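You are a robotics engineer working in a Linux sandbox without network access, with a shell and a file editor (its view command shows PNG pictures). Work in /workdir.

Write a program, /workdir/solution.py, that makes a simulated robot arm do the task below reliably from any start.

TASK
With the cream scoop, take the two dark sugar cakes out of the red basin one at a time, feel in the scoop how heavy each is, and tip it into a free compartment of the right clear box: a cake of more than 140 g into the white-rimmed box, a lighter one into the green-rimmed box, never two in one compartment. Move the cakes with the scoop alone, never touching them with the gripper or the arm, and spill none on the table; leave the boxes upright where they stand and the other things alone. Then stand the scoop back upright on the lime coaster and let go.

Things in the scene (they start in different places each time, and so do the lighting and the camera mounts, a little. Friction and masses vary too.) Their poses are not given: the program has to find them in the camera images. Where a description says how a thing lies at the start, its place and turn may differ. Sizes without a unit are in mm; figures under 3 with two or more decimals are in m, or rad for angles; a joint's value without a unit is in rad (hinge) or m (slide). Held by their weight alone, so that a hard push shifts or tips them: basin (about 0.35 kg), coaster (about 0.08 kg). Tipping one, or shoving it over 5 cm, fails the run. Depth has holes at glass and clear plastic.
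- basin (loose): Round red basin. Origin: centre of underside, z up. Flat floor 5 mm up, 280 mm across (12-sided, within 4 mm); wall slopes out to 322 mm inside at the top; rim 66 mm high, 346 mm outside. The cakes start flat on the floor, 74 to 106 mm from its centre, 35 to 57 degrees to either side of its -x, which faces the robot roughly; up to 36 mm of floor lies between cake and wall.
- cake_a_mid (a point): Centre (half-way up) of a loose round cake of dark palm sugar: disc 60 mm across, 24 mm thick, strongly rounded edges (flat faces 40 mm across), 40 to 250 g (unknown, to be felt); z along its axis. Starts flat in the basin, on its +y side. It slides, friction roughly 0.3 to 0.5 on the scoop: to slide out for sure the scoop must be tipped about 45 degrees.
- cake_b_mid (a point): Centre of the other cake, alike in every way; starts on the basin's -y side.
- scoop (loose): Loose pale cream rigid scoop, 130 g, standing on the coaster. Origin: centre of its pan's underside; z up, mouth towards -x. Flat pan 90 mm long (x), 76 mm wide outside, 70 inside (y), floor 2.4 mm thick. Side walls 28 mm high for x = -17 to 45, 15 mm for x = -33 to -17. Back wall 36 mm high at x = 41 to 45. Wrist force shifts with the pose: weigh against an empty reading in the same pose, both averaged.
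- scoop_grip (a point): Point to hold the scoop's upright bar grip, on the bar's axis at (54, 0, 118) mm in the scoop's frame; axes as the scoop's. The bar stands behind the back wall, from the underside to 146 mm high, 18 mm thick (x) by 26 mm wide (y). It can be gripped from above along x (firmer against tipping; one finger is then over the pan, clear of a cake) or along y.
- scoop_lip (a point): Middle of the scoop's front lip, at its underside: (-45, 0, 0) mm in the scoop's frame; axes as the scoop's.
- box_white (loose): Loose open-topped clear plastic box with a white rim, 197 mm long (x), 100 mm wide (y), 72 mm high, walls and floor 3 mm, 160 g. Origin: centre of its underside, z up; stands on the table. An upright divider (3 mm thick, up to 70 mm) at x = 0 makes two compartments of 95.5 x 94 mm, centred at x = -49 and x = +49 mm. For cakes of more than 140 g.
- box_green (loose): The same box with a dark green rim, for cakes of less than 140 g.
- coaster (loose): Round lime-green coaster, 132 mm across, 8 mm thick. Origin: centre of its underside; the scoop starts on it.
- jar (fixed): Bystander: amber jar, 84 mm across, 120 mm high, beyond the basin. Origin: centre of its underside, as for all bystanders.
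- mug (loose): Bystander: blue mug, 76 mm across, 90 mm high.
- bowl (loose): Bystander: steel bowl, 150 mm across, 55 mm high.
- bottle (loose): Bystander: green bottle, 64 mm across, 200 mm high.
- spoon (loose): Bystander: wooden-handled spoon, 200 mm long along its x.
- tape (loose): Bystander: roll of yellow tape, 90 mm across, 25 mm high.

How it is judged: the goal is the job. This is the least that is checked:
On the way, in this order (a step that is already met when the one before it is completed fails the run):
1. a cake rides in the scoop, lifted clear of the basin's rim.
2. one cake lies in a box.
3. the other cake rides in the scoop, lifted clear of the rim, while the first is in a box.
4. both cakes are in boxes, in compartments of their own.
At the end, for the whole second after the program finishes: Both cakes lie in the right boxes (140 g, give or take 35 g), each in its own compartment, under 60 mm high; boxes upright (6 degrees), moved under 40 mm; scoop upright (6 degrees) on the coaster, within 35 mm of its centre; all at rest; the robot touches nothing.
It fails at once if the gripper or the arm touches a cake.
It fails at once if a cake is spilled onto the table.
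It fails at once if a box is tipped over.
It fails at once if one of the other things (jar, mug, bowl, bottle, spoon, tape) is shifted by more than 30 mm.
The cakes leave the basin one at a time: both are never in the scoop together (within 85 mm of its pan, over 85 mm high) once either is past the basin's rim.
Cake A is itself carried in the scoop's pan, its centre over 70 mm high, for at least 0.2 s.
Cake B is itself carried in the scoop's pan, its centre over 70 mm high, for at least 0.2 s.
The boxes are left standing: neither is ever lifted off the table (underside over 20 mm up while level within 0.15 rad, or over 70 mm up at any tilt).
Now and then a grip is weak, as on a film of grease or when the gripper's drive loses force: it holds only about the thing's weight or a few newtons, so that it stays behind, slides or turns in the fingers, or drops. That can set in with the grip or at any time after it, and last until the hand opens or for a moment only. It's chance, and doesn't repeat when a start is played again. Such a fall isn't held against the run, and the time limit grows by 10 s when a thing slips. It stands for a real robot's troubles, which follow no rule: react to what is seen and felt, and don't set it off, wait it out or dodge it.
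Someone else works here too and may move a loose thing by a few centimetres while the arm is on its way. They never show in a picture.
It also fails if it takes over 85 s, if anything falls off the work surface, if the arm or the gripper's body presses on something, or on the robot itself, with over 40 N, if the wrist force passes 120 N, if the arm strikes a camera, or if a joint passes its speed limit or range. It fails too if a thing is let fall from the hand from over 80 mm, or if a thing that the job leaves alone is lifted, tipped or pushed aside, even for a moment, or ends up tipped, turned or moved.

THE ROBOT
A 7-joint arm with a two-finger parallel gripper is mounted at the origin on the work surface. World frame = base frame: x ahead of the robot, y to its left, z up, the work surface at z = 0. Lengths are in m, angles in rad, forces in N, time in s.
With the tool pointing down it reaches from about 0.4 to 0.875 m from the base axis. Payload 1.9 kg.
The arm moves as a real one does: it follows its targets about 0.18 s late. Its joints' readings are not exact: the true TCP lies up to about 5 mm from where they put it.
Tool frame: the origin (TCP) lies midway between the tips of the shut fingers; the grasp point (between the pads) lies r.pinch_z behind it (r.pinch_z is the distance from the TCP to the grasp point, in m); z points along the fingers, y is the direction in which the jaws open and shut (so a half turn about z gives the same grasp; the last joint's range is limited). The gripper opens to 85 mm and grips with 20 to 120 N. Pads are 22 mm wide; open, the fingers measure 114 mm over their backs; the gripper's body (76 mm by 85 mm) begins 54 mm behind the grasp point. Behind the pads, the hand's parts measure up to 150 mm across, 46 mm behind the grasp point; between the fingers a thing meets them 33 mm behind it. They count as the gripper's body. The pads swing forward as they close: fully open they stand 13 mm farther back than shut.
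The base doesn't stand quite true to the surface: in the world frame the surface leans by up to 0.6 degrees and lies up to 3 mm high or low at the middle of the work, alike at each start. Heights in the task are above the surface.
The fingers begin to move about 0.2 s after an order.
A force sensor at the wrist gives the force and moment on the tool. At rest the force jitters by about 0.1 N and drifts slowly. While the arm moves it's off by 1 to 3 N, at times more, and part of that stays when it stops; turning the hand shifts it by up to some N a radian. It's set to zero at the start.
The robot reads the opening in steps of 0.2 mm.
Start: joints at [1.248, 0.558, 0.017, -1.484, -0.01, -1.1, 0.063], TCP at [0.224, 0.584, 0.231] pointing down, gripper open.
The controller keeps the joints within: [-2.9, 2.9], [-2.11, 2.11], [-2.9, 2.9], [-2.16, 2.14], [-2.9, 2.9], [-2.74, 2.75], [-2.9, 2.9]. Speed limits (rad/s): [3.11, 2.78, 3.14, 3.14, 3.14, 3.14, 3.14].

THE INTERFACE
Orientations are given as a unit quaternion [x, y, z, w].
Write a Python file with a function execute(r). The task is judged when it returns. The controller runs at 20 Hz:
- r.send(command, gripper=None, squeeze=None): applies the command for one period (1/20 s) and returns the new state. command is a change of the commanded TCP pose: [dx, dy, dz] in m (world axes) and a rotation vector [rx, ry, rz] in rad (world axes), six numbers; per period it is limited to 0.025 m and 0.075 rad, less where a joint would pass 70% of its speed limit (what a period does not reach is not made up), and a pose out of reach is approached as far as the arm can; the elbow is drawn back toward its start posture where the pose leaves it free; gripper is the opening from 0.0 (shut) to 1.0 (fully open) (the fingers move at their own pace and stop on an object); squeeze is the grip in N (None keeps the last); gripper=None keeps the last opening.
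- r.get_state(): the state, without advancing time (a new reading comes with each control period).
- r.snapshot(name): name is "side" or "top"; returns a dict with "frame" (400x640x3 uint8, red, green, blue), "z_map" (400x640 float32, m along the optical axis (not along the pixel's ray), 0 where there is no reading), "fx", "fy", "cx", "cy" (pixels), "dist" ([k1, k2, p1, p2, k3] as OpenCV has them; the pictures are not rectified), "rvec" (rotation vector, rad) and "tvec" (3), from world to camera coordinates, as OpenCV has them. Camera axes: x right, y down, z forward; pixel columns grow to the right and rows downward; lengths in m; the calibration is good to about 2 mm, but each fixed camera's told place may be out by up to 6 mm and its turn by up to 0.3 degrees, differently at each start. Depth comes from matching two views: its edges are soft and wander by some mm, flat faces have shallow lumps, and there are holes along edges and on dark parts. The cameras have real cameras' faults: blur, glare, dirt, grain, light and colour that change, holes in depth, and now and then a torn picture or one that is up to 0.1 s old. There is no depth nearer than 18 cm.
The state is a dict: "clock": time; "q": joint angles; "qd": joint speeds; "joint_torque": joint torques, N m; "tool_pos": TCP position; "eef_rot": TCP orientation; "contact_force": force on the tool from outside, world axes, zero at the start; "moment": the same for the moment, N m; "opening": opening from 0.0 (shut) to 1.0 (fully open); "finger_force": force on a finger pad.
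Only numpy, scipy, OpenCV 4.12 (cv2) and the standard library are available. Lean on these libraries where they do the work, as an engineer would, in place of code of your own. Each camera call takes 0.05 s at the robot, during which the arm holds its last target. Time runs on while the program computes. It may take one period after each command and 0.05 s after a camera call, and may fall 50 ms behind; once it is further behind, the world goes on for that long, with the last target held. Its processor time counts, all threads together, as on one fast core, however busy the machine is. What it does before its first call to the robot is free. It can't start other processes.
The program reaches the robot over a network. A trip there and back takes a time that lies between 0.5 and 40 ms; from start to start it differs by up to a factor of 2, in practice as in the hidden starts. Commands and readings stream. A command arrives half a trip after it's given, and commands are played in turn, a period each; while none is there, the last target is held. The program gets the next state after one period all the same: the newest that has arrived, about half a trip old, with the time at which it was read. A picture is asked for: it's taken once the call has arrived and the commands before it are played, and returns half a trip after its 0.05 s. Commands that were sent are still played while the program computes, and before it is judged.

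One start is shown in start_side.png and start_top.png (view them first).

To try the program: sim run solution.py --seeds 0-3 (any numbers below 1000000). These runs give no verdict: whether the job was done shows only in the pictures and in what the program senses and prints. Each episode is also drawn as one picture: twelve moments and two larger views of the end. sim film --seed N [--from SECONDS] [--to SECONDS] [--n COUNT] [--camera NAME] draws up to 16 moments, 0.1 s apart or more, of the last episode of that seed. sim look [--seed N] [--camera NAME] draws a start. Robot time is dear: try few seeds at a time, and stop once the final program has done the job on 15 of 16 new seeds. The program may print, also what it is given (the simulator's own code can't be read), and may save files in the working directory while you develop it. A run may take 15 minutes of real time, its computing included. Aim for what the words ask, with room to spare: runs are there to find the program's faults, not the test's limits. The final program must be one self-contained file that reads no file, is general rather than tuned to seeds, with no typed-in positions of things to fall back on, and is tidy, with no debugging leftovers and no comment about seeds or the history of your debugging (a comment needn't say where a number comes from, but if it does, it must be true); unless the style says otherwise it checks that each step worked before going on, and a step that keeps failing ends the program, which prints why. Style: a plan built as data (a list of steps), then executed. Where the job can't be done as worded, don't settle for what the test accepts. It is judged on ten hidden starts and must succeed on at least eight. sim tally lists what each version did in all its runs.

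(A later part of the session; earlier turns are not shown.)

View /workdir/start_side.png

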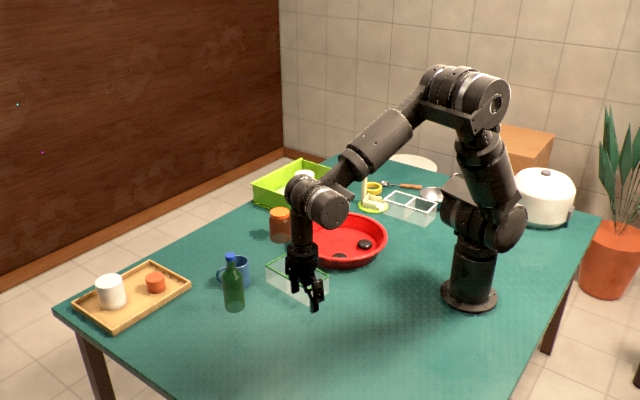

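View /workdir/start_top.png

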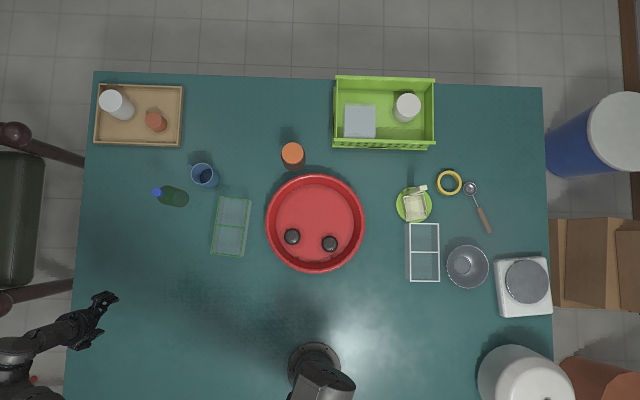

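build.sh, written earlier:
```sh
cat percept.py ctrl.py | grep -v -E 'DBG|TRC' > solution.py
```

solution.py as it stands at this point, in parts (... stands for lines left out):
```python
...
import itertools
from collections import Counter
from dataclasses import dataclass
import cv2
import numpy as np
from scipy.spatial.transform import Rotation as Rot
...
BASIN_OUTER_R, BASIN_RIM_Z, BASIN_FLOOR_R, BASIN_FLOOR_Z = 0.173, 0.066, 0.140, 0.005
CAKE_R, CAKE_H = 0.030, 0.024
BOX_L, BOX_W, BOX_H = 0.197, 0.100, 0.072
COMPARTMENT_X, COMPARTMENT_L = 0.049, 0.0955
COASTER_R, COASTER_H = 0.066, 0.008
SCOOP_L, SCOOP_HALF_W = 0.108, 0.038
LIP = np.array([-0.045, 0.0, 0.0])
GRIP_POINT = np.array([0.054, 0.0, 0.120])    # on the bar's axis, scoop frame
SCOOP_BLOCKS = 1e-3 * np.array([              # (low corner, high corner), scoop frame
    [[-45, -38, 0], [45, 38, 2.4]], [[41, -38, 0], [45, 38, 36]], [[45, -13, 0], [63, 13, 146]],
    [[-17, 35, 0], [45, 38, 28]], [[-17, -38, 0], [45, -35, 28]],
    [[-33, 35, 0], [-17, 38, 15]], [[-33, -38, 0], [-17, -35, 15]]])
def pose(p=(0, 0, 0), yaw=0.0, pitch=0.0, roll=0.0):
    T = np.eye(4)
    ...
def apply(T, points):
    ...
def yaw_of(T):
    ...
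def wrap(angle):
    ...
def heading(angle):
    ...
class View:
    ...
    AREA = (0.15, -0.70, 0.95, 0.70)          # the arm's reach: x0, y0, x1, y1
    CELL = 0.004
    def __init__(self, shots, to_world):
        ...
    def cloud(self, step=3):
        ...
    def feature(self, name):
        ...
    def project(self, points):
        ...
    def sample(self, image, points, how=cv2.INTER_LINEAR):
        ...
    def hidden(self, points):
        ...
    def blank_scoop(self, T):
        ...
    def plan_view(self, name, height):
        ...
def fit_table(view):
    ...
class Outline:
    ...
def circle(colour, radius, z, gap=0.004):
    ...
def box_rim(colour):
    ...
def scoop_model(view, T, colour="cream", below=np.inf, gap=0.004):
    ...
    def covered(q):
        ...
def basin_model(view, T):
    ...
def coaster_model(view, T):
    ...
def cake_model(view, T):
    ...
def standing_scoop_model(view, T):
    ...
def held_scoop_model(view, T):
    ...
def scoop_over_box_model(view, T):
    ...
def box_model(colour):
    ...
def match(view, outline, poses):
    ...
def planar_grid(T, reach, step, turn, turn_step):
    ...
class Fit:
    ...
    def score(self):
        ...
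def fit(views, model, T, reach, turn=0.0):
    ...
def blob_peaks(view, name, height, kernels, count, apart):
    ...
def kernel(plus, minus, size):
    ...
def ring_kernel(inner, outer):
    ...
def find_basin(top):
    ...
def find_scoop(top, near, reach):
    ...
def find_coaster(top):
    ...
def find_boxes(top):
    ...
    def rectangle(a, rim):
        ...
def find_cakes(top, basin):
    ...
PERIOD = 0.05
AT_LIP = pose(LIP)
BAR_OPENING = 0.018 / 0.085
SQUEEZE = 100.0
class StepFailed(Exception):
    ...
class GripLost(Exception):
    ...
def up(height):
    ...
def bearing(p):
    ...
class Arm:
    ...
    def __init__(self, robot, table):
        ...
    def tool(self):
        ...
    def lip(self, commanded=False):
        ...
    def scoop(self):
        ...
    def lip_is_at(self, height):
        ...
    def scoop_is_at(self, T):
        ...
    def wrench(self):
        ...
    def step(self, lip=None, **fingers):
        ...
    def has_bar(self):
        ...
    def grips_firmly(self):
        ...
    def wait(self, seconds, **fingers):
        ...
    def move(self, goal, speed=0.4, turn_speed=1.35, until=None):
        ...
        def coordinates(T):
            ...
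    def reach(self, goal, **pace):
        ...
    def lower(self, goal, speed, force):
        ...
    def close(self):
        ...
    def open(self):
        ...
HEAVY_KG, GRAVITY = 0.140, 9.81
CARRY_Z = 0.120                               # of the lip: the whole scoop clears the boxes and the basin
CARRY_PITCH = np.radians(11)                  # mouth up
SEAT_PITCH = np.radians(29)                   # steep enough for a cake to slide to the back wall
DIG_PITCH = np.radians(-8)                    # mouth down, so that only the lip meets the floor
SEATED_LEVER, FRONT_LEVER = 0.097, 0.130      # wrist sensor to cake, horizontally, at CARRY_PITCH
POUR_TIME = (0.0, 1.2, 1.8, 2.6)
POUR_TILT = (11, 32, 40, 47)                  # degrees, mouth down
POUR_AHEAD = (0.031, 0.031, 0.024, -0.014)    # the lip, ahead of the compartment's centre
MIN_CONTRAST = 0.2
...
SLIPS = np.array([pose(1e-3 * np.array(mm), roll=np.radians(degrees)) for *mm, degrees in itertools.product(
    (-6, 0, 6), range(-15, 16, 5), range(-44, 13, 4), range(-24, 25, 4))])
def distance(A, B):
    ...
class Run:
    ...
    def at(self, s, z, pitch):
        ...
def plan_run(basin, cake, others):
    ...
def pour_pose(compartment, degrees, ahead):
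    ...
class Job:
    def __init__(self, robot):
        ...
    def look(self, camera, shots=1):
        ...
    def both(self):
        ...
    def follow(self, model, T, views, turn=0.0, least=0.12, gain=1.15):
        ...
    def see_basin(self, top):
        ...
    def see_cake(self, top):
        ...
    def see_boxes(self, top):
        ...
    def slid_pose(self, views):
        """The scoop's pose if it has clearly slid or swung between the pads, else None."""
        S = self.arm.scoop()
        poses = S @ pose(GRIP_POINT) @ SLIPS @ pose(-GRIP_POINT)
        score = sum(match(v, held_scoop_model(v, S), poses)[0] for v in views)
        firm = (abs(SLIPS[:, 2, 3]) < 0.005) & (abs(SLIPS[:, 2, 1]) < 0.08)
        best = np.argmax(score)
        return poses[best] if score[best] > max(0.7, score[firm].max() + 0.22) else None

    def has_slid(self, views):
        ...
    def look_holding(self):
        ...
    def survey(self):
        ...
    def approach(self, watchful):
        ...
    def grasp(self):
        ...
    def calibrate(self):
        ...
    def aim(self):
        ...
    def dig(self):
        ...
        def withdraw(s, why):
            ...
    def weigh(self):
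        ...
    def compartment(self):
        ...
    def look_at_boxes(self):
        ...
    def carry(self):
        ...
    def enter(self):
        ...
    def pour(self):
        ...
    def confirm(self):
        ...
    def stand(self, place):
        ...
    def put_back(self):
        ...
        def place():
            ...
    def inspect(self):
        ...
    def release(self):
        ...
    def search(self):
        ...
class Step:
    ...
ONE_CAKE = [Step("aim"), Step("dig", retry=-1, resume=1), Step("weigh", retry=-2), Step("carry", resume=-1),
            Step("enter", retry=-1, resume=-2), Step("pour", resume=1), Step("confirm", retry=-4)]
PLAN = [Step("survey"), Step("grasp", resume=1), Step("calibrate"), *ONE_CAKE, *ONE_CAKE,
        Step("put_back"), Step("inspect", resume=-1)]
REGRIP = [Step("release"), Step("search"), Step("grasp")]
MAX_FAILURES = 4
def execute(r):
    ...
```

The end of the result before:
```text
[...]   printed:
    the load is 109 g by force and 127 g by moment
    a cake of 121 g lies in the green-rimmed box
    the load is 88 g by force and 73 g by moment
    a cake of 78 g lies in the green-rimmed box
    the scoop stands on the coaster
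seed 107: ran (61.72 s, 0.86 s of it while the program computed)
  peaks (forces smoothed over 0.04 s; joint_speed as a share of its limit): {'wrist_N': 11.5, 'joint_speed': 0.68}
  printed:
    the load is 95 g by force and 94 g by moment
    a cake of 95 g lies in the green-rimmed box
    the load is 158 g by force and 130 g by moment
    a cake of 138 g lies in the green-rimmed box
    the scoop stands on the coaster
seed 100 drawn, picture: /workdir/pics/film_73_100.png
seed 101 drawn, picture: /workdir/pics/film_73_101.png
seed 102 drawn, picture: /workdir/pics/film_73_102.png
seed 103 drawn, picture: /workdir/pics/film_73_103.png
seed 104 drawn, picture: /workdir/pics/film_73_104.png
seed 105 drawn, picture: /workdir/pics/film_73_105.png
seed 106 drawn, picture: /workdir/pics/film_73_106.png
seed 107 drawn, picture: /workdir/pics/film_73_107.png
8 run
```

```bash
cd /workdir; sim film --seed 104 --from 19.5 --to 27 --n 16 --camera side | tail -1; python - <<'E'
import cv2,numpy as np
ims=[cv2.imread(f'pics/film_73_{s}.png')[675:] for s in range(100,108)]
ims=[np.hstack([i[60:360,100:520],i[100:400,740:1100]]) for i in ims]
cv2.imwrite('a.png',np.vstack([np.hstack(ims[i:i+2]) for i in range(0,8,2)]))
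E
```

View /workdir/a.png

View /workdir/pics/part_5_104.png

```text
picture: /workdir/pics/part_5_104.png
```

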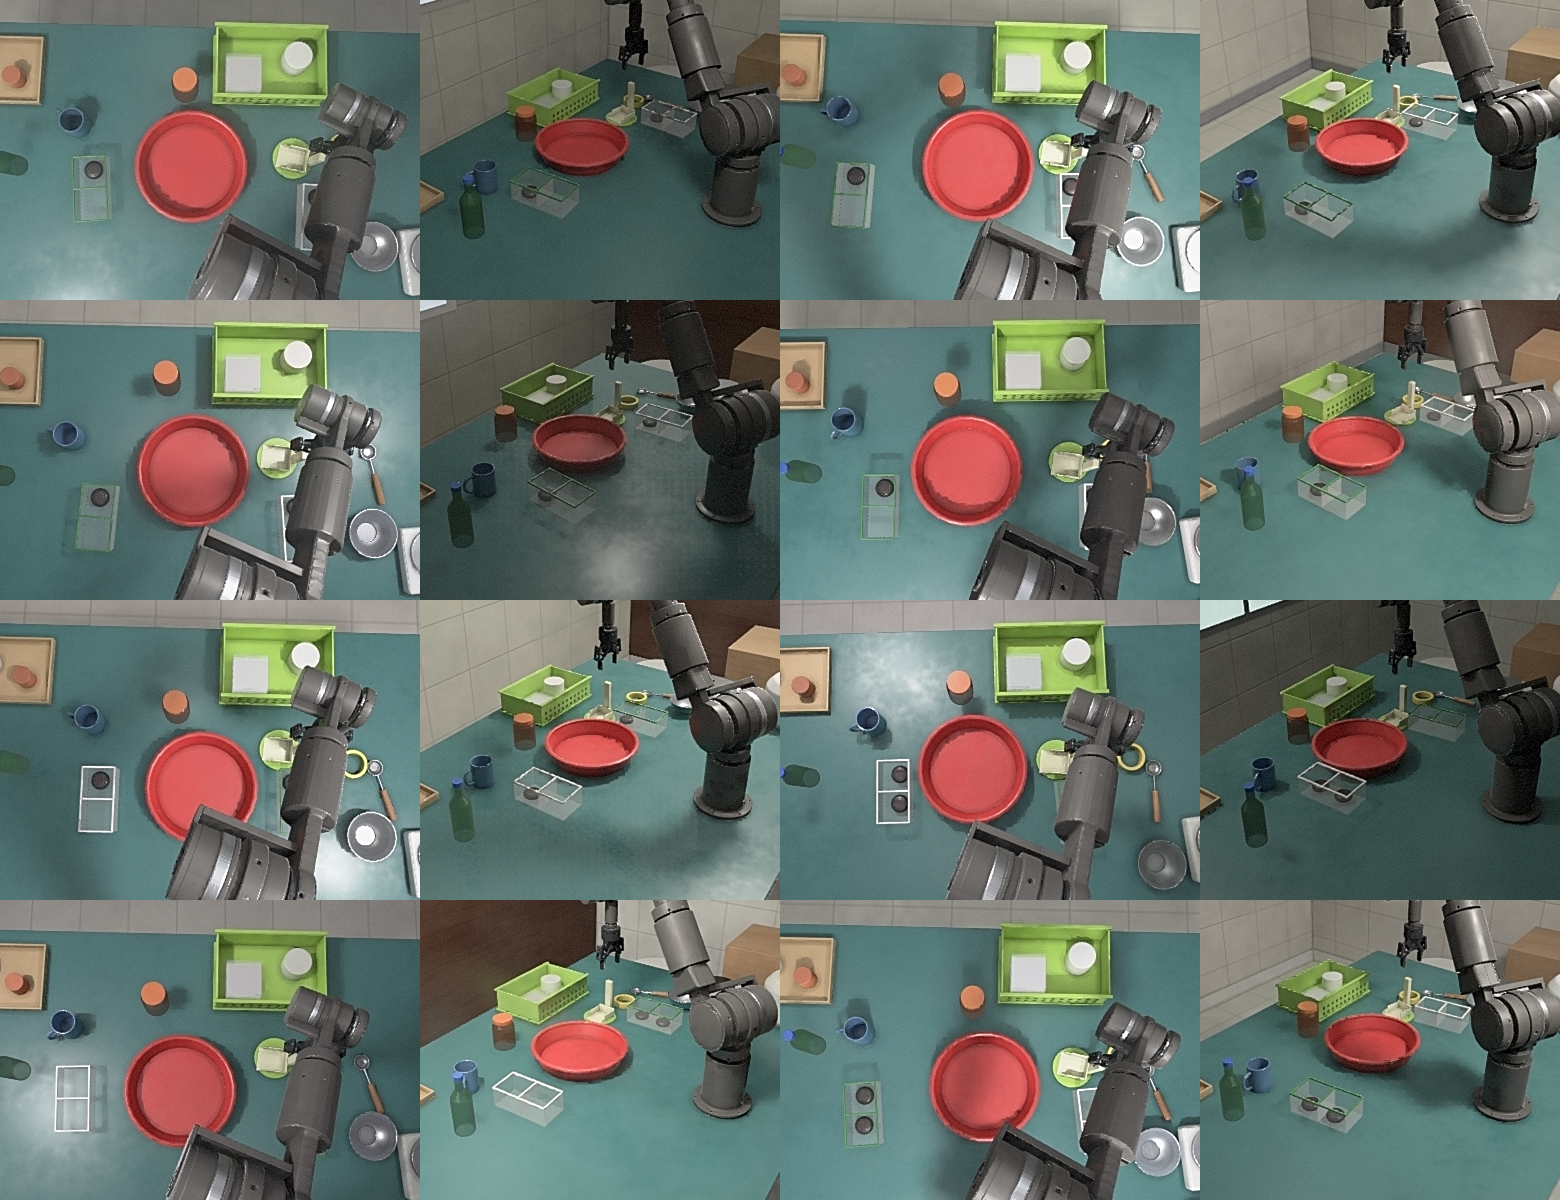

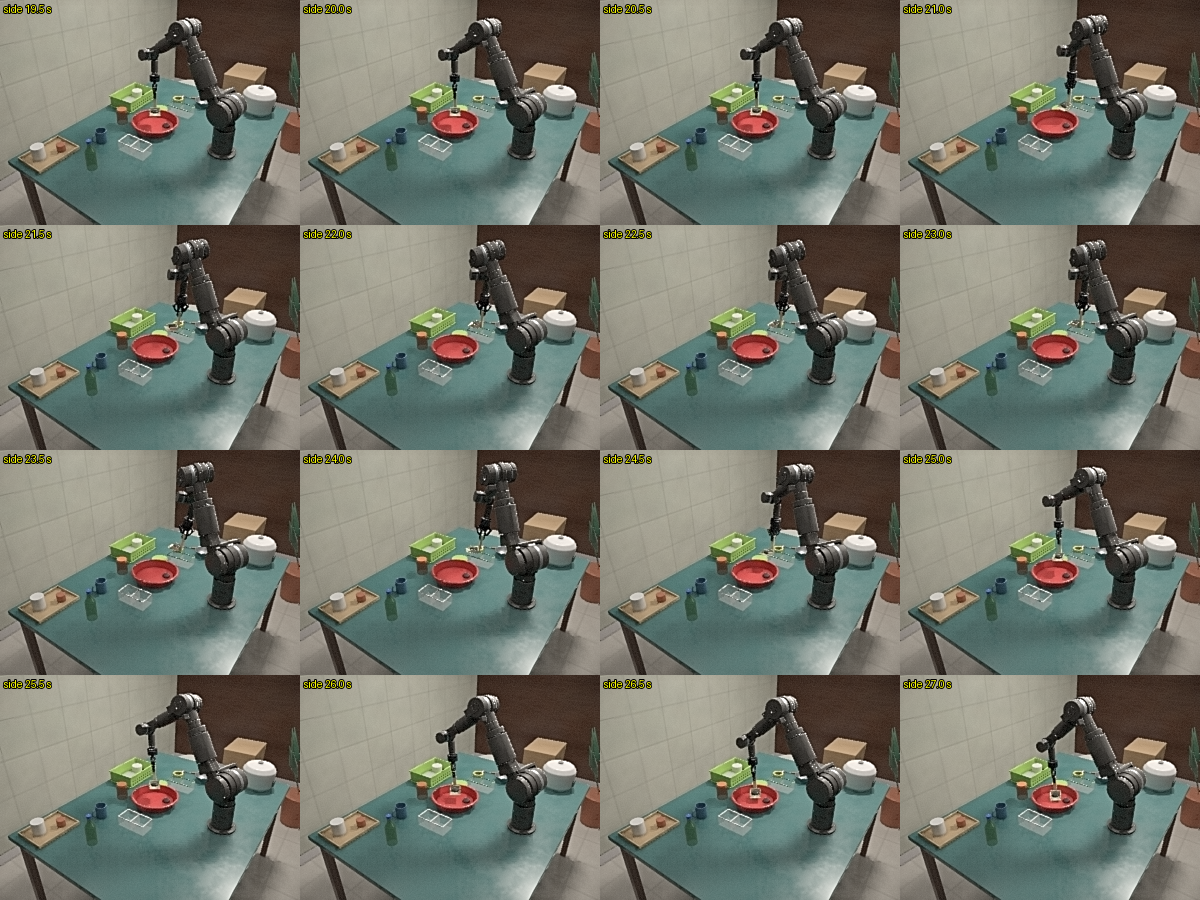

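```bash
cd /workdir; cat percept.py ctrl.py wrap.py > dev.py; sim run dev.py --seeds 104 > out.txt 2>&1; grep -v follow out.txt | cut -c1-150
```

```text
seed 104: ran (62.0 s, 1.72 s of it while the program computed)
  peaks (forces smoothed over 0.04 s; joint_speed as a share of its limit): {'wrist_N': 18.99, 'joint_speed': 0.62}
  printed:
    data/r19792838
    0.0 survey
    {'basin': ([0.509, 0.011], 0, 0.77), 'coaster': ([0.633, -0.239], 0, 0.64), 'scoop': ([0.618, -0.243], 0, 0.84), 'green box': ([0.465, -0.28], 1, 
    0.8 grasp
    7.9 calibrate
      cal res=[-12.5   4.5] err=[-7.6  4.6] off=-4.7 top=0.99/1.00 side=0.80/1.00 [ 6. -7.]
    9.9 aim
      hold [ 0. -5.  0.] roll=0 score=1.12 firm=1.12
      shown [-1.5 -0.5] 1.00/0.33
    11.9 dig
      floor 4.5 at 36
    17.5 weigh
      hold [  0. -10.  -8.] roll=4 score=1.25 firm=1.24
    the load is 97 g by force and 104 g by moment
    20.4 carry
      hold [  0.   0. -12.] roll=4 score=1.08 firm=0.79
      hold [ 0. -5. -8.] roll=4 score=1.07 firm=0.89
      aim error [-2.  -7.5  0. ] 0.51 [-0.24  0.54 -0.4  -1.68  0.31 -0.91  0.78]
    23.1 enter
    25.1 pour
      lift 0.0
    29.1 confirm
      cake in box 0.86/1.00 at [-9. -3. 15.]
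    a cake of 102 g lies in the green-rimmed box
    30.8 aim
      hold [-6.  0.  0.] roll=0 score=1.75 firm=1.75
      shown [ 0. -2.] 1.00/0.96
    34.4 dig
      floor 4.3 at 38
    40.1 weigh
      hold [-6.  0. -4.] roll=0 score=1.72 firm=1.72
    the load is 202 g by force and 226 g by moment
    43.0 carry
      hold [  0. -15.  -4.] roll=12 score=1.46 firm=1.45
      aim error [ 0. -8.  0.] 0.87 [ 1.09  0.63 -0.62 -1.65  0.39 -0.93  1.93]
    46.8 enter
    48.8 pour
      lift 3.6
    52.8 confirm
      cake in box 0.88/1.00 at [-5. -6. 15.]
    a cake of 219 g lies in the white-rimmed box
    54.4 put_back
      hold [ -6. -10.  -4.] roll=4 score=1.38 firm=1.38
    59.3 inspect
      final 0.78/0.81 off 6
    the scoop stands on the coaster
seed 104 drawn, picture: /workdir/pics/film_74_104.png
1 run
```

```bash
cd /workdir; python - <<'E'
c=open('ctrl.py').read()
def rep(s,a,b):
    assert s.count(a)==1,a
    return s.replace(a,b)
c=rep(c,'''"""The scoop's pose if it has clearly slid or swung between the pads, else None."""''','''"""The scoop's pose if it has clearly slid or swung far between the pads, else None."""''')
c=rep(c,'''        firm = (abs(SLIPS[:, 2, 3]) < 0.005) & (abs(SLIPS[:, 2, 1]) < 0.08)
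        best = np.argmax(score)
''','''        slide, swing = abs(SLIPS[:, 2, 3]), abs(SLIPS[:, 2, 1])
        firm, far = (slide < 0.005) & (swing < 0.08), (slide > 0.018) | (swing > 0.17)
        best = np.argmax(score)
''')
c=rep(c,"if score[best] > max(0.7, score[firm]","if far[best] and score[best] > max(0.7, score[firm]")
open('ctrl.py','w').write(c)
E
sh build.sh; awk 'length>120' solution.py; sed -n '545,700p' solution.py; tail -42 solution.py
```

```text
    def __init__(self, robot):
        self.robot = robot
        self.frames = {}                      # camera -> the table frame in its idea of the world
        self.run = None                       # the way to the cake in hand
        self.lifted = False                   # whether the scoop has been taken from where it stood
        self.loaded = False                   # whether a cake may be in the pan
        self.dropped_at = None                # where the scoop left the hand
        self.filled = []                      # (box colour, compartment's side)
        self.allowance = np.zeros(3)          # away from a rim that the lip has met
        self.arm = self.basin = self.coaster = self.scoop = self.boxes = self.cakes = None      # from the survey
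        self.weighing_pose = self.empty = self.mass = self.slot = self.pour_frame = self.unpressed = None

    # ---- seeing
    def look(self, camera, shots=1):
        pictures = [self.robot.snapshot(camera) for _ in range(shots)]
        if camera not in self.frames:
            self.frames[camera] = fit_table(View(pictures[-1:], np.eye(4)))
        return View(pictures, self.frames[camera])

    def both(self):
        return [self.look("top"), self.look("side")]

    def follow(self, model, T, views, turn=0.0, least=0.12, gain=1.15):
        """A thing's pose now: the old one, unless it shows clearly better somewhere near."""
        found, stay = fit(views, model, T, 0.06, turn), fit(views, model, T, 0.0)
        return found.T if stay.seen > 0.15 and found.score > max(least, gain * stay.score + 0.02) else T

    def see_basin(self, top):
        basin = self.follow(basin_model, self.basin, [top])
        self.cakes = [pose((basin - self.basin)[:3, 3]) @ cake for cake in self.cakes]
        self.basin = basin

    def see_cake(self, top):
        """Updates the basin and the next cake; True if that cake lies where it was thought to."""
        before = self.cakes[0]
        self.see_basin(top)
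        cake = self.follow(cake_model, self.cakes[0], [top], least=0.35)
        if distance(cake, self.basin) < BASIN_FLOOR_R - 0.02 and all(distance(cake, c) > 0.04 for c in self.cakes[1:]):
            self.cakes[0] = cake
        return distance(before, self.cakes[0]) < 0.008

    def see_boxes(self, top):
        top.blank_scoop(self.arm.scoop())
        for colour, box in self.boxes.items():
            self.boxes[colour] = self.follow(box_model(colour), box, [top], 0.24, least=0.3)

    def slid_pose(self, views):
        """The scoop's pose if it has clearly slid or swung far between the pads, else None."""
        S = self.arm.scoop()
        poses = S @ pose(GRIP_POINT) @ SLIPS @ pose(-GRIP_POINT)
        score = sum(match(v, held_scoop_model(v, S), poses)[0] for v in views)
        slide, swing = abs(SLIPS[:, 2, 3]), abs(SLIPS[:, 2, 1])
        firm, far = (slide < 0.005) & (swing < 0.08), (slide > 0.018) | (swing > 0.17)
        best = np.argmax(score)
        return poses[best] if far[best] and score[best] > max(0.7, score[firm].max() + 0.22) else None

    def has_slid(self, views):
        """Whether two looks agree that the scoop has moved in the hand; if so, the hold is put right."""
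        slid = None if self.slid_pose(views) is None else self.slid_pose(self.both())
        if slid is not None:
            self.arm.scoop_is_at(slid)
        return slid is not None

    def look_holding(self):
        """Both views, once they have shown that the scoop still sits right in the hand."""
        views = self.both()
        if self.has_slid(views):
            raise GripLost("the scoop has slid in the fingers")
        return views

    # ---- taking the scoop
    def survey(self):
        """Finds everything from above, and brings the side camera into line with that."""
        top, side = self.look("top", 3), self.look("side", 3)
        basin, coaster, boxes = find_basin(top), find_coaster(top), find_boxes(top)
        cakes = find_cakes(top, basin.T)
        scoop = find_scoop(top, coaster.T[:3, 3] + (0, 0, COASTER_H), 0.03)
        things = {"basin": basin, "coaster": coaster, "scoop": scoop, **{f"{c} box": b for c, b in boxes.items()}}
        unseen = [name for name, f in things.items() if f.contrast < MIN_CONTRAST] + ["cakes"] * (len(cakes) < 2)
        if unseen:
            raise StepFailed(f"cannot make out the {', '.join(unseen)}")
        self.basin, self.coaster, self.scoop = basin.T, coaster.T, scoop.T
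        self.boxes = {colour: box.T for colour, box in boxes.items()}
        self.cakes = sorted((cake.T for cake in cakes), key=lambda T: -T[1, 3])
        marks = [(scoop_model(side, scoop.T), scoop.T)] + [(box_rim(c), T) for c, T in self.boxes.items()]
        shifts = planar_grid(np.eye(4), 0.024, 0.001, 0, 1)
        score = sum(match(side, outline, shifts @ T)[0] for outline, T in marks)
        self.frames["side"] = self.frames["side"] @ shifts[np.argmax(score)]
        self.arm = Arm(self.robot, self.frames["top"])

    def approach(self, watchful):
        """Looks at the scoop from beside it, where the arm does not cover it, and lowers the hand round the bar.

        A watchful approach goes up again, and returns False, if the side camera sees the scoop move meanwhile."""
        arm = self.arm
        above = lambda: self.scoop @ up(0.075) @ AT_LIP
        arm.reach(pose(0.07 * heading(bearing(self.scoop[:3, 3]) - np.pi / 2)) @ above(), speed=0.49)
        self.scoop = self.follow(standing_scoop_model, self.scoop, [self.look("top")], 0.32, 0.3, gain=1.3)
        shown = fit([self.look("side")], scoop_model, self.scoop, 0.01).T
        arm.move(above())
        if arm.lower(self.scoop @ AT_LIP, 0.12, 8.0):
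            arm.move(above())
            raise StepFailed("the hand met something on its way down to the grip")
        if watchful and distance(shown, self.follow(scoop_model, shown, [self.look("side")], 0.16, 0.4, 1.6)) > 0.012:
            arm.move(above())
            return False
        return True

    def grasp(self):
        """Takes the bar and lifts the scoop."""
        arm = self.arm
        arm.hold, self.lifted = arm.ideal_hold, False
        if np.linalg.norm((arm.lip() - self.scoop @ AT_LIP)[:3, 3]) > 0.02 and not self.approach(watchful=True):
            self.approach(watchful=False)
        goal = self.scoop @ AT_LIP
        arm.move(goal, speed=0.08)
        arm.close()
        arm.lip_is_at(goal[2, 3])
        arm.move(goal @ pose((0.005, 0, 0.03), pitch=CARRY_PITCH / 2), speed=0.1)
        arm.move(goal @ pose((0.008, 0, CARRY_Z - goal[2, 3]), pitch=CARRY_PITCH * self.loaded), speed=0.25)
        self.lifted = True

    def calibrate(self):
        """Shows the scoop, turned, over the basin, to tell the cameras' errors from the bar's place in the pads."""
        arm, centre = self.arm, self.basin[:3, 3]
        arm.reach(pose(centre + (0.02, -0.01, CARRY_Z), bearing(centre) - np.radians(90), np.radians(18)))
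        views, expected = self.both(), arm.scoop()
        top = fit(views[:1], held_scoop_model, expected, 0.03, 0.04)
        if top.score < MIN_CONTRAST:
            raise StepFailed("the scoop does not show in the hand")
        if distance(top.T, expected) > 0.022:
            arm.scoop_is_at(top.T)
            raise GripLost("the scoop sits askew in the fingers")
        across = self.scoop[:2, 1]            # along here the pads took the bar where the camera put it
        A = np.vstack([np.c_[np.eye(2), expected[:2, 1]], np.r_[across, 1], 0.15 * np.eye(3)])
        *error, offset = np.linalg.lstsq(A, np.r_[(top.T - expected)[:2, 3], np.zeros(4)], rcond=None)[0]
        arm.table = arm.table @ pose((-error[0], -error[1], 0))
        arm.hold = arm.hold @ pose((0, offset, 0))
        side = fit(views[1:], held_scoop_model, top.T, 0.01)
        if side.score > 3 * MIN_CONTRAST:
            self.frames["side"] = self.frames["side"] @ pose((side.T - top.T)[:3, 3])
        views[0].blank_scoop(top.T)
        self.see_cake(views[0])
        self.see_boxes(views[0])

    # ---- one cake
    def aim(self):
        """Stands over the basin, lined up on the next cake, and takes the empty reading there."""
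        arm = self.arm
        arm.must = arm.grips_firmly
        for _ in range(4):
            self.run = plan_run(self.basin, self.cakes[0], self.cakes[1:])
            self.weighing_pose = self.run.at(0.05, CARRY_Z, CARRY_PITCH)
            arm.reach(self.weighing_pose)
            self.empty = arm.wait(0.6)
            top = self.look_holding()[0]
        self.scoop, self.dropped_at = scoop.T, None
        if distance(scoop.T, self.basin) > BASIN_OUTER_R:
            self.scoop[2, 3] = COASTER_H if distance(scoop.T, self.coaster) < COASTER_R else 0.0
        cakes = [cake.T for cake in find_cakes(top, self.basin) if cake.score > 0.4]
        if cakes and len(cakes) == len(self.cakes):
            self.cakes = sorted(cakes, key=lambda T: -distance(T, self.cakes[-1]))


# ---------------------------------------------------------------- the plan
@dataclass
class Step:
    action: str                               # a method of Job
    retry: int = 0                            # the step to go on with if it fails, counted from this one
    resume: int = 0                           # the same, once the scoop has been gripped anew


ONE_CAKE = [Step("aim"), Step("dig", retry=-1, resume=1), Step("weigh", retry=-2), Step("carry", resume=-1),
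            Step("enter", retry=-1, resume=-2), Step("pour", resume=1), Step("confirm", retry=-4)]
PLAN = [Step("survey"), Step("grasp", resume=1), Step("calibrate"), *ONE_CAKE, *ONE_CAKE,
        Step("put_back"), Step("inspect", resume=-1)]
REGRIP = [Step("release"), Step("search"), Step("grasp")]
MAX_FAILURES = 4


def execute(r):
    job, at, detour, failures = Job(r), 0, [], Counter()
    while at < len(PLAN):
        step = detour[0] if detour else PLAN[at]
        try:
            getattr(job, step.action)()
        except (StepFailed, GripLost) as trouble:
            print(f"{step.action}: {trouble}")
            failures[step.action, len(job.filled)] += 1
            if failures[step.action, len(job.filled)] == MAX_FAILURES:
                print(f"giving up, because '{step.action}' keeps failing")
                return
            if not detour:
                at += step.resume if isinstance(trouble, GripLost) else step.retry
            if isinstance(trouble, GripLost):
                detour = REGRIP
        else:
            at, detour = at + (not detour), detour[1:]
```

```bash
cd /workdir; sed -i 's/distance(top.T, expected) > 0.022/distance(top.T, expected) > 0.026/' ctrl.py; sh build.sh; sim run solution.py --seeds 200-207 > f2.txt 2>&1; grep -v -E "printed|drawn" f2.txt | sed 's/(forces smoothed.*limit)//' | cut -c1-140
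```

```text
seed 200: ran (61.16 s, 0.77 s of it while the program computed)
  peaks : {'wrist_N': 17.61, 'joint_speed': 0.66}
    the load is 264 g by force and 239 g by moment
    a cake of 246 g lies in the white-rimmed box
    the load is 199 g by force and 222 g by moment
    a cake of 215 g lies in the white-rimmed box
    the scoop stands on the coaster
seed 201: ran (61.59 s, 0.82 s of it while the program computed)
  peaks : {'wrist_N': 17.71, 'joint_speed': 0.63}
    the load is 121 g by force and 114 g by moment
    a cake of 116 g lies in the green-rimmed box
    the load is 150 g by force and 163 g by moment
    a cake of 159 g lies in the white-rimmed box
    the scoop stands on the coaster
seed 202: ran (62.01 s, 0.87 s of it while the program computed)
  peaks : {'wrist_N': 20.54, 'joint_speed': 0.68}
    the load is 43 g by force and 47 g by moment
    a cake of 46 g lies in the green-rimmed box
    the load is 156 g by force and 142 g by moment
    a cake of 146 g lies in the white-rimmed box
    the scoop stands on the coaster
seed 203: ran (60.79 s, 0.74 s of it while the program computed)
  peaks : {'wrist_N': 18.06, 'joint_speed': 0.65}
    the load is 184 g by force and 179 g by moment
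    a cake of 181 g lies in the white-rimmed box
    the load is 157 g by force and 165 g by moment
    a cake of 163 g lies in the white-rimmed box
    the scoop stands on the coaster
seed 204: ran (61.78 s, 0.72 s of it while the program computed)
  peaks : {'wrist_N': 16.83, 'joint_speed': 0.59}
    the load is 204 g by force and 209 g by moment
    a cake of 207 g lies in the white-rimmed box
    the load is 56 g by force and 49 g by moment
    a cake of 51 g lies in the green-rimmed box
    the scoop stands on the coaster
seed 205: ran (60.78 s, 0.84 s of it while the program computed)
  peaks : {'wrist_N': 18.32, 'joint_speed': 0.44}
    the load is 77 g by force and 87 g by moment
    a cake of 84 g lies in the green-rimmed box
    the load is 48 g by force and 58 g by moment
    a cake of 55 g lies in the green-rimmed box
    the scoop stands on the coaster
seed 206: ran (62.38 s, 0.8 s of it while the program computed)
  peaks : {'wrist_N': 16.5, 'joint_speed': 0.65}
    the load is 187 g by force and 188 g by moment
    a cake of 188 g lies in the white-rimmed box
    the load is 97 g by force and 101 g by moment
    a cake of 100 g lies in the green-rimmed box
    the scoop stands on the coaster
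seed 207: ran (61.65 s, 0.86 s of it while the program computed)
  peaks : {'wrist_N': 16.23, 'joint_speed': 0.63}
    the load is 93 g by force and 87 g by moment
    a cake of 89 g lies in the green-rimmed box
    the load is 244 g by force and 244 g by moment
    a cake of 244 g lies in the white-rimmed box
    the scoop stands on the coaster
8 run
```

```bash
cd /workdir; sim run solution.py --seeds 208-215 > f3.txt 2>&1; grep -v -E "printed|drawn" f3.txt | sed 's/(forces smoothed.*limit)//' | cut -c1-140; python - <<'E'
import cv2,numpy as np,glob
for name,rg in (('a',range(200,208)),('b',range(208,216))):
    ims=[cv2.imread(glob.glob(f'pics/film_*_{s}.png')[0])[675:] for s in rg]
    ims=[np.hstack([i[60:360,100:520],i[100:400,740:1100]]) for i in ims]
    cv2.imwrite(name+'.png',np.vstack([np.hstack(ims[i:i+2]) for i in range(0,8,2)]))
E
```

View /workdir/a.png

View /workdir/b.png

```text
seed 208: ran (63.03 s, 0.82 s of it while the program computed)
  peaks : {'wrist_N': 17.57, 'joint_speed': 0.61}
    the load is 228 g by force and 237 g by moment
    a cake of 234 g lies in the white-rimmed box
    the load is 64 g by force and 44 g by moment
    a cake of 50 g lies in the green-rimmed box
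    the scoop stands on the coaster
seed 209: ran (62.67 s, 0.83 s of it while the program computed)
  peaks : {'wrist_N': 18.5, 'joint_speed': 0.46}
    the load is 164 g by force and 157 g by moment
    a cake of 159 g lies in the white-rimmed box
    the load is 159 g by force and 163 g by moment
    a cake of 162 g lies in the white-rimmed box
    the scoop stands on the coaster
seed 210: ran (61.35 s, 0.79 s of it while the program computed)
  peaks : {'wrist_N': 21.93, 'joint_speed': 0.67}
    the load is 136 g by force and 134 g by moment
    a cake of 134 g lies in the green-rimmed box
    the load is 181 g by force and 193 g by moment
    a cake of 190 g lies in the white-rimmed box
    the scoop stands on the coaster
seed 211: ran (61.38 s, 0.82 s of it while the program computed)
  peaks : {'wrist_N': 17.75, 'joint_speed': 0.62}
    the load is 92 g by force and 95 g by moment
    a cake of 94 g lies in the green-rimmed box
    the load is 197 g by force and 182 g by moment
    a cake of 187 g lies in the white-rimmed box
    the scoop stands on the coaster
seed 212: ran (70.65 s, 0.75 s of it while the program computed)
  peaks : {'wrist_N': 33.56, 'joint_speed': 0.67}
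    grasp: the grip has gone weak
    grasp: the grip has gone weak
    the load is 68 g by force and 80 g by moment
    a cake of 76 g lies in the green-rimmed box
    the load is 68 g by force and 59 g by moment
    a cake of 62 g lies in the green-rimmed box
    the scoop stands on the coaster
seed 213: ran (61.92 s, 0.89 s of it while the program computed)
  peaks : {'wrist_N': 15.45, 'joint_speed': 0.68}
    the load is 195 g by force and 210 g by moment
    a cake of 206 g lies in the white-rimmed box
    the load is 200 g by force and 181 g by moment
    a cake of 187 g lies in the white-rimmed box
    the scoop stands on the coaster
seed 214: ran (62.09 s, 0.82 s of it while the program computed)
  peaks : {'wrist_N': 20.75, 'joint_speed': 0.67}
    the load is 116 g by force and 116 g by moment
    a cake of 116 g lies in the green-rimmed box
    the load is 171 g by force and 158 g by moment
    a cake of 162 g lies in the white-rimmed box
    the scoop stands on the coaster
seed 215: ran (62.8 s, 0.87 s of it while the program computed)
  peaks : {'wrist_N': 24.87, 'joint_speed': 0.62}
    the load is 188 g by force and 202 g by moment
    a cake of 198 g lies in the white-rimmed box
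    the load is 235 g by force and 243 g by moment
    a cake of 241 g lies in the white-rimmed box
    the scoop stands on the coaster
8 run
```

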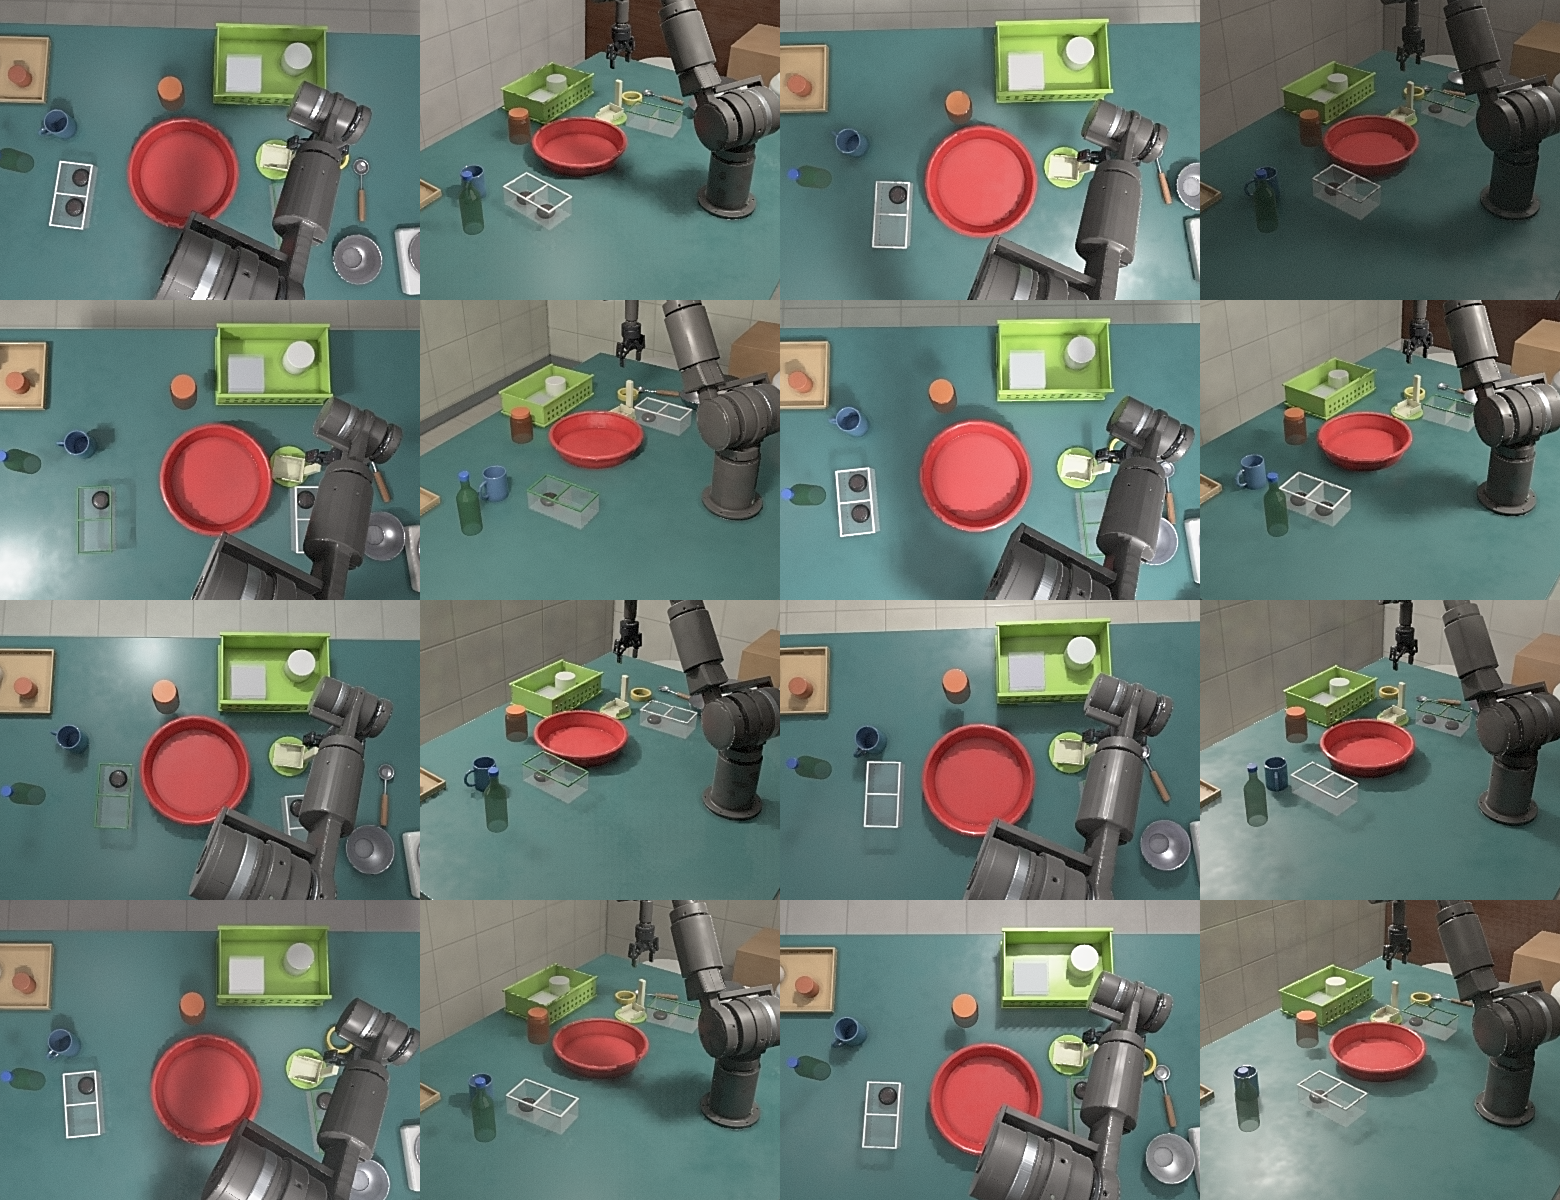

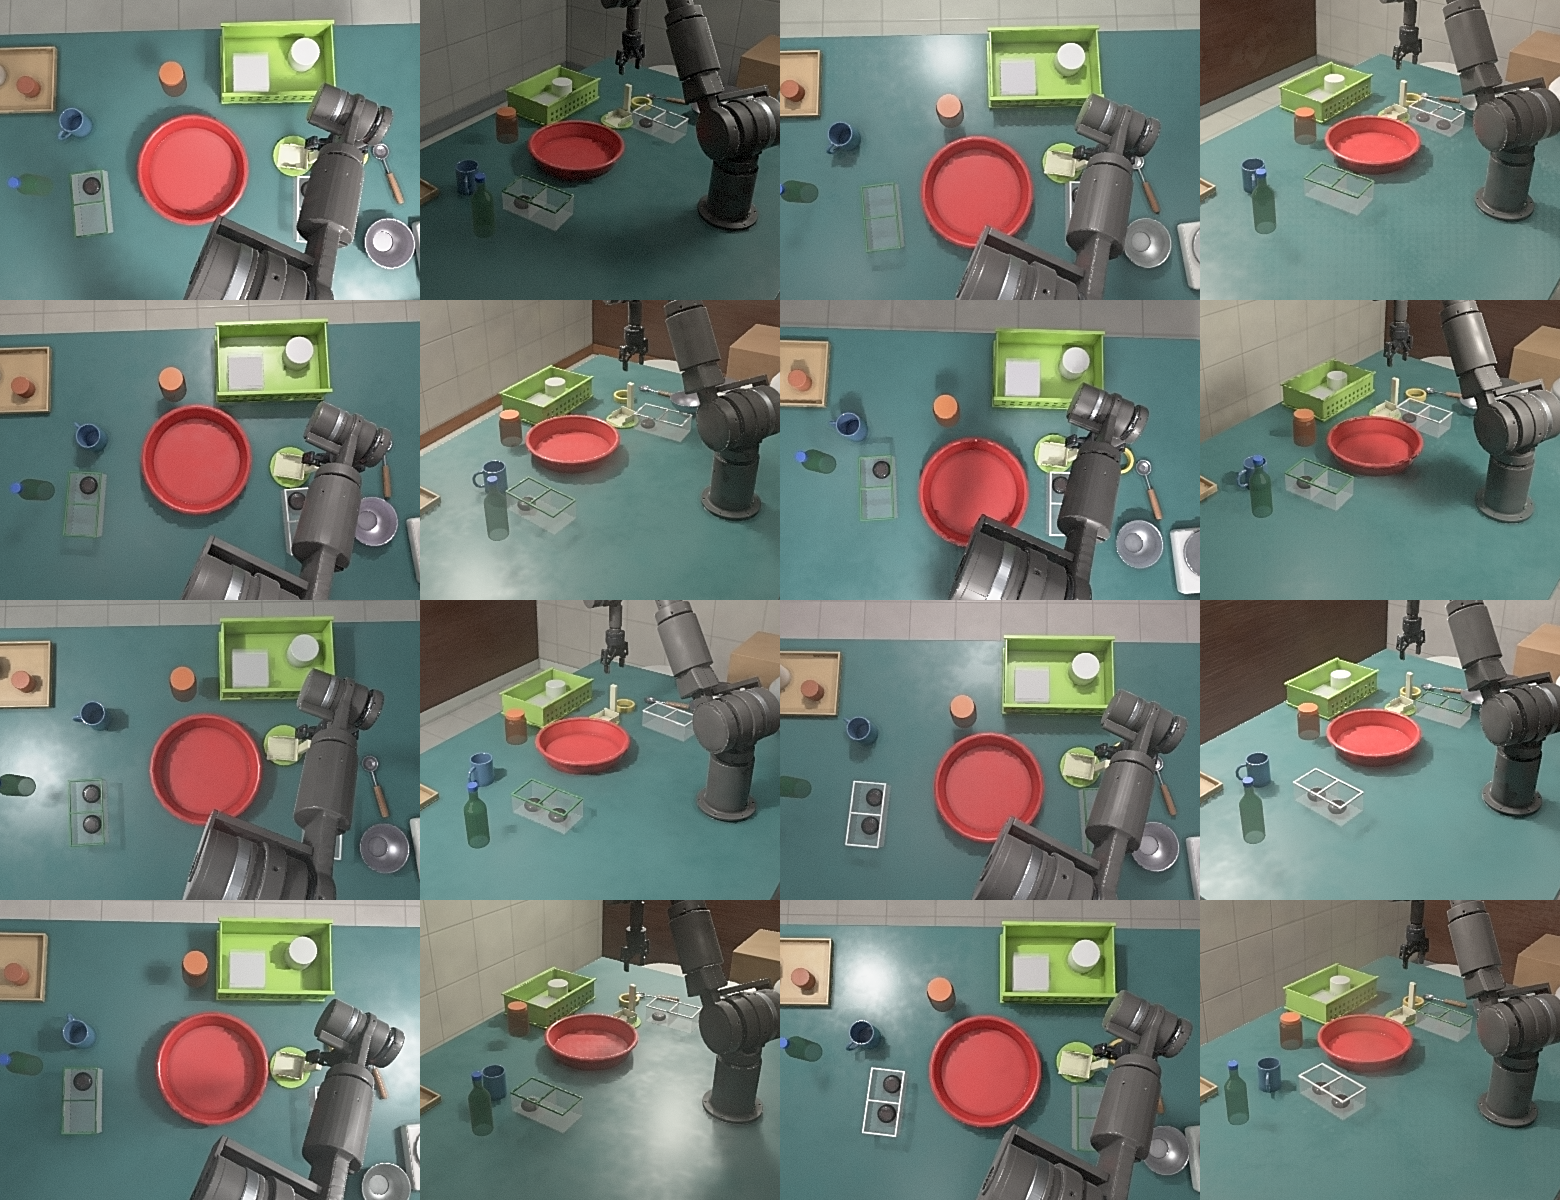

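```bash
cd /workdir; python - <<'E'
import cv2,numpy as np,glob
out=[]
for s in range(200,216):
    im=cv2.imread(glob.glob(f'pics/film_*_{s}.png')[0]); a=im[:225,:300]; b=im[450:675,900:1200]
    g=lambda x:cv2.resize(cv2.cvtColor(x,cv2.COLOR_BGR2GRAY)[80:185,70:240],None,fx=2.4,fy=2.4,interpolation=cv2.INTER_CUBIC).astype('f4')
    A,B=g(a),g(b); A*=110/np.median(A); B*=110/np.median(B)
    out.append(np.dstack([B,B,A]).clip(0,255).astype('u1'))
cv2.imwrite('a.png',np.vstack([np.hstack(out[i:i+4]) for i in range(0,16,4)]))
E
sim tally | tail -12 | cut -c1-200; grep -n -i -E "seed|debug|DBG|open\(['\"]" solution.py; wc -l solution.py
```

View /workdir/a.png

```text
version 9, dev.py: 4 runs, on seeds 8-11; peak wrist force 34 N, highest fall 5 mm, largest shift of a thing to be left alone 13 mm
version 10, grab.py: 24 runs, on seeds 12-35; peak wrist force 0 N, highest fall 0 mm, largest shift of a thing to be left alone 0 mm
version 11, dev.py: 4 runs, on seeds 8-9,11,13; peak wrist force 24 N, highest fall 7 mm, largest shift of a thing to be left alone 15 mm
version 12, dev.py: 8 runs, on seeds 12,14-20; peak wrist force 36 N, highest fall 16 mm, largest shift of a thing to be left alone 42 mm
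version 13, dev.py: 4 runs, on seeds 12,15-17; peak wrist force 19 N, highest fall 6 mm, largest shift of a thing to be left alone 13 mm
version 14, devA.py: 1 runs, on seeds 14; peak wrist force 0 N, highest fall 0 mm, largest shift of a thing to be left alone 0 mm
version 15, devB.py: 1 runs, on seeds 18; peak wrist force 0 N, highest fall 0 mm, largest shift of a thing to be left alone 0 mm
version 16, devA.py: 1 runs, on seeds 14; peak wrist force 29 N, highest fall 2 mm, largest shift of a thing to be left alone 6 mm
version 17, devB.py: 1 runs, on seeds 18; peak wrist force 28 N, highest fall 58 mm, largest shift of a thing to be left alone 4 mm
version 18, solution.py: 8 runs, on seeds 100-107; peak wrist force 23 N, highest fall 7 mm, largest shift of a thing to be left alone 17 mm
version 19, dev.py: 1 runs, on seeds 104; peak wrist force 19 N, highest fall 6 mm, largest shift of a thing to be left alone 10 mm
version 20, solution.py as it stands: 16 runs, on seeds 200-215; peak wrist force 34 N, highest fall 7 mm, largest shift of a thing to be left alone 20 mm
975 solution.py
```

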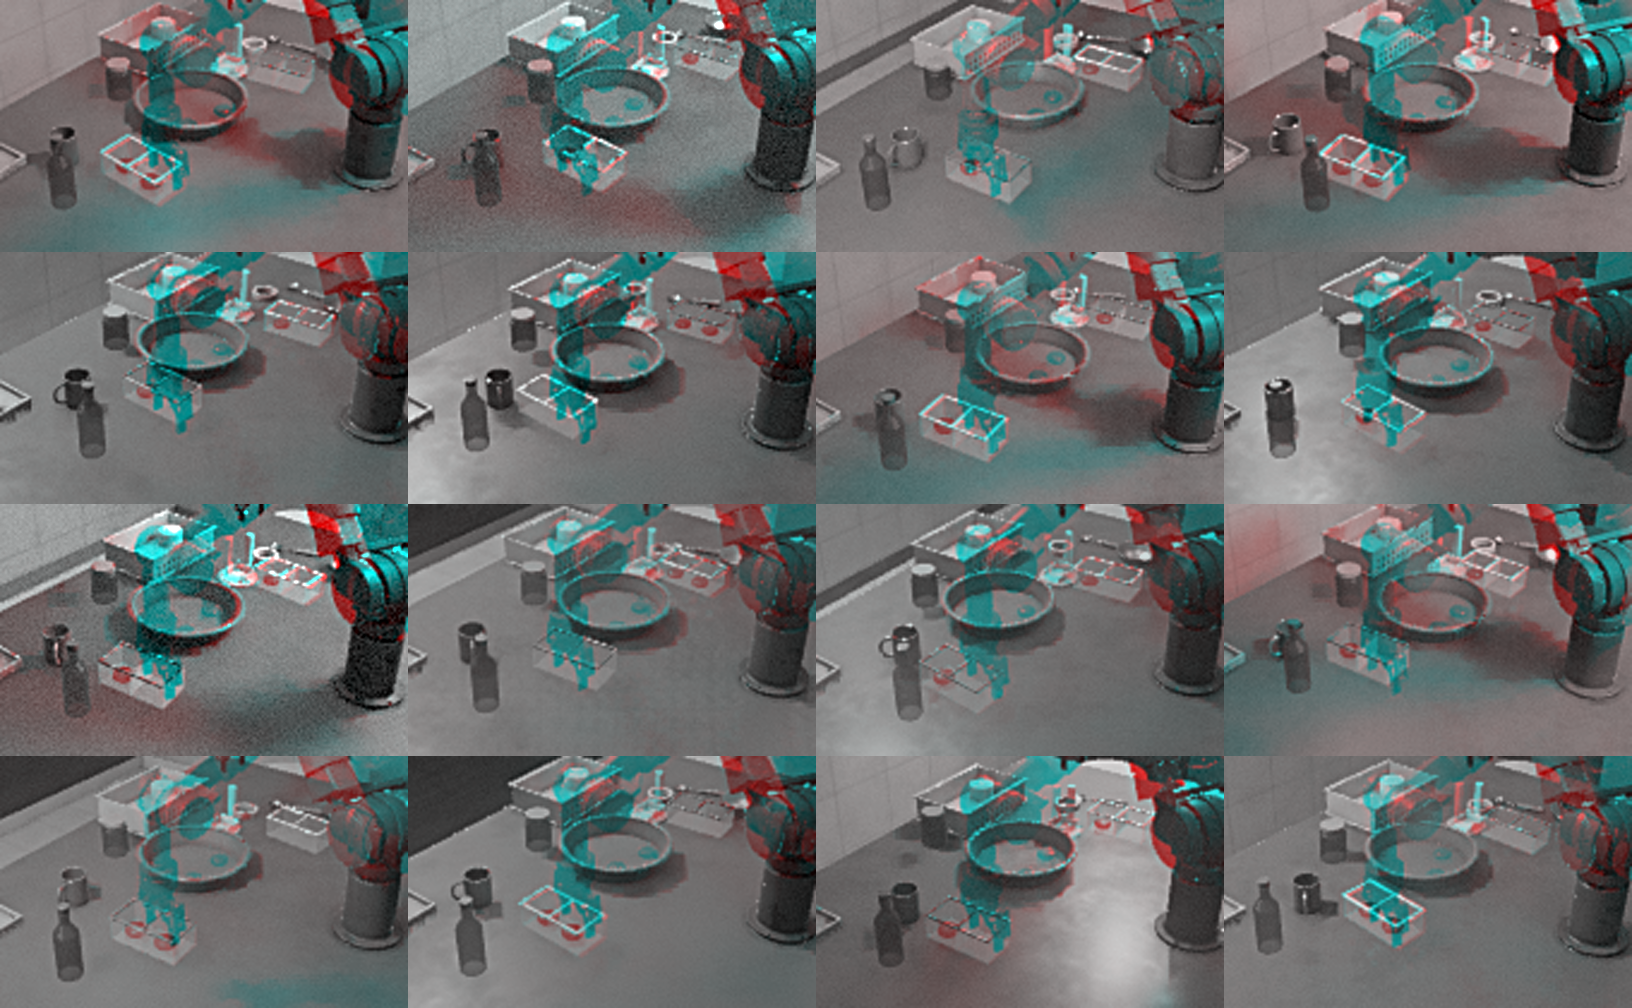

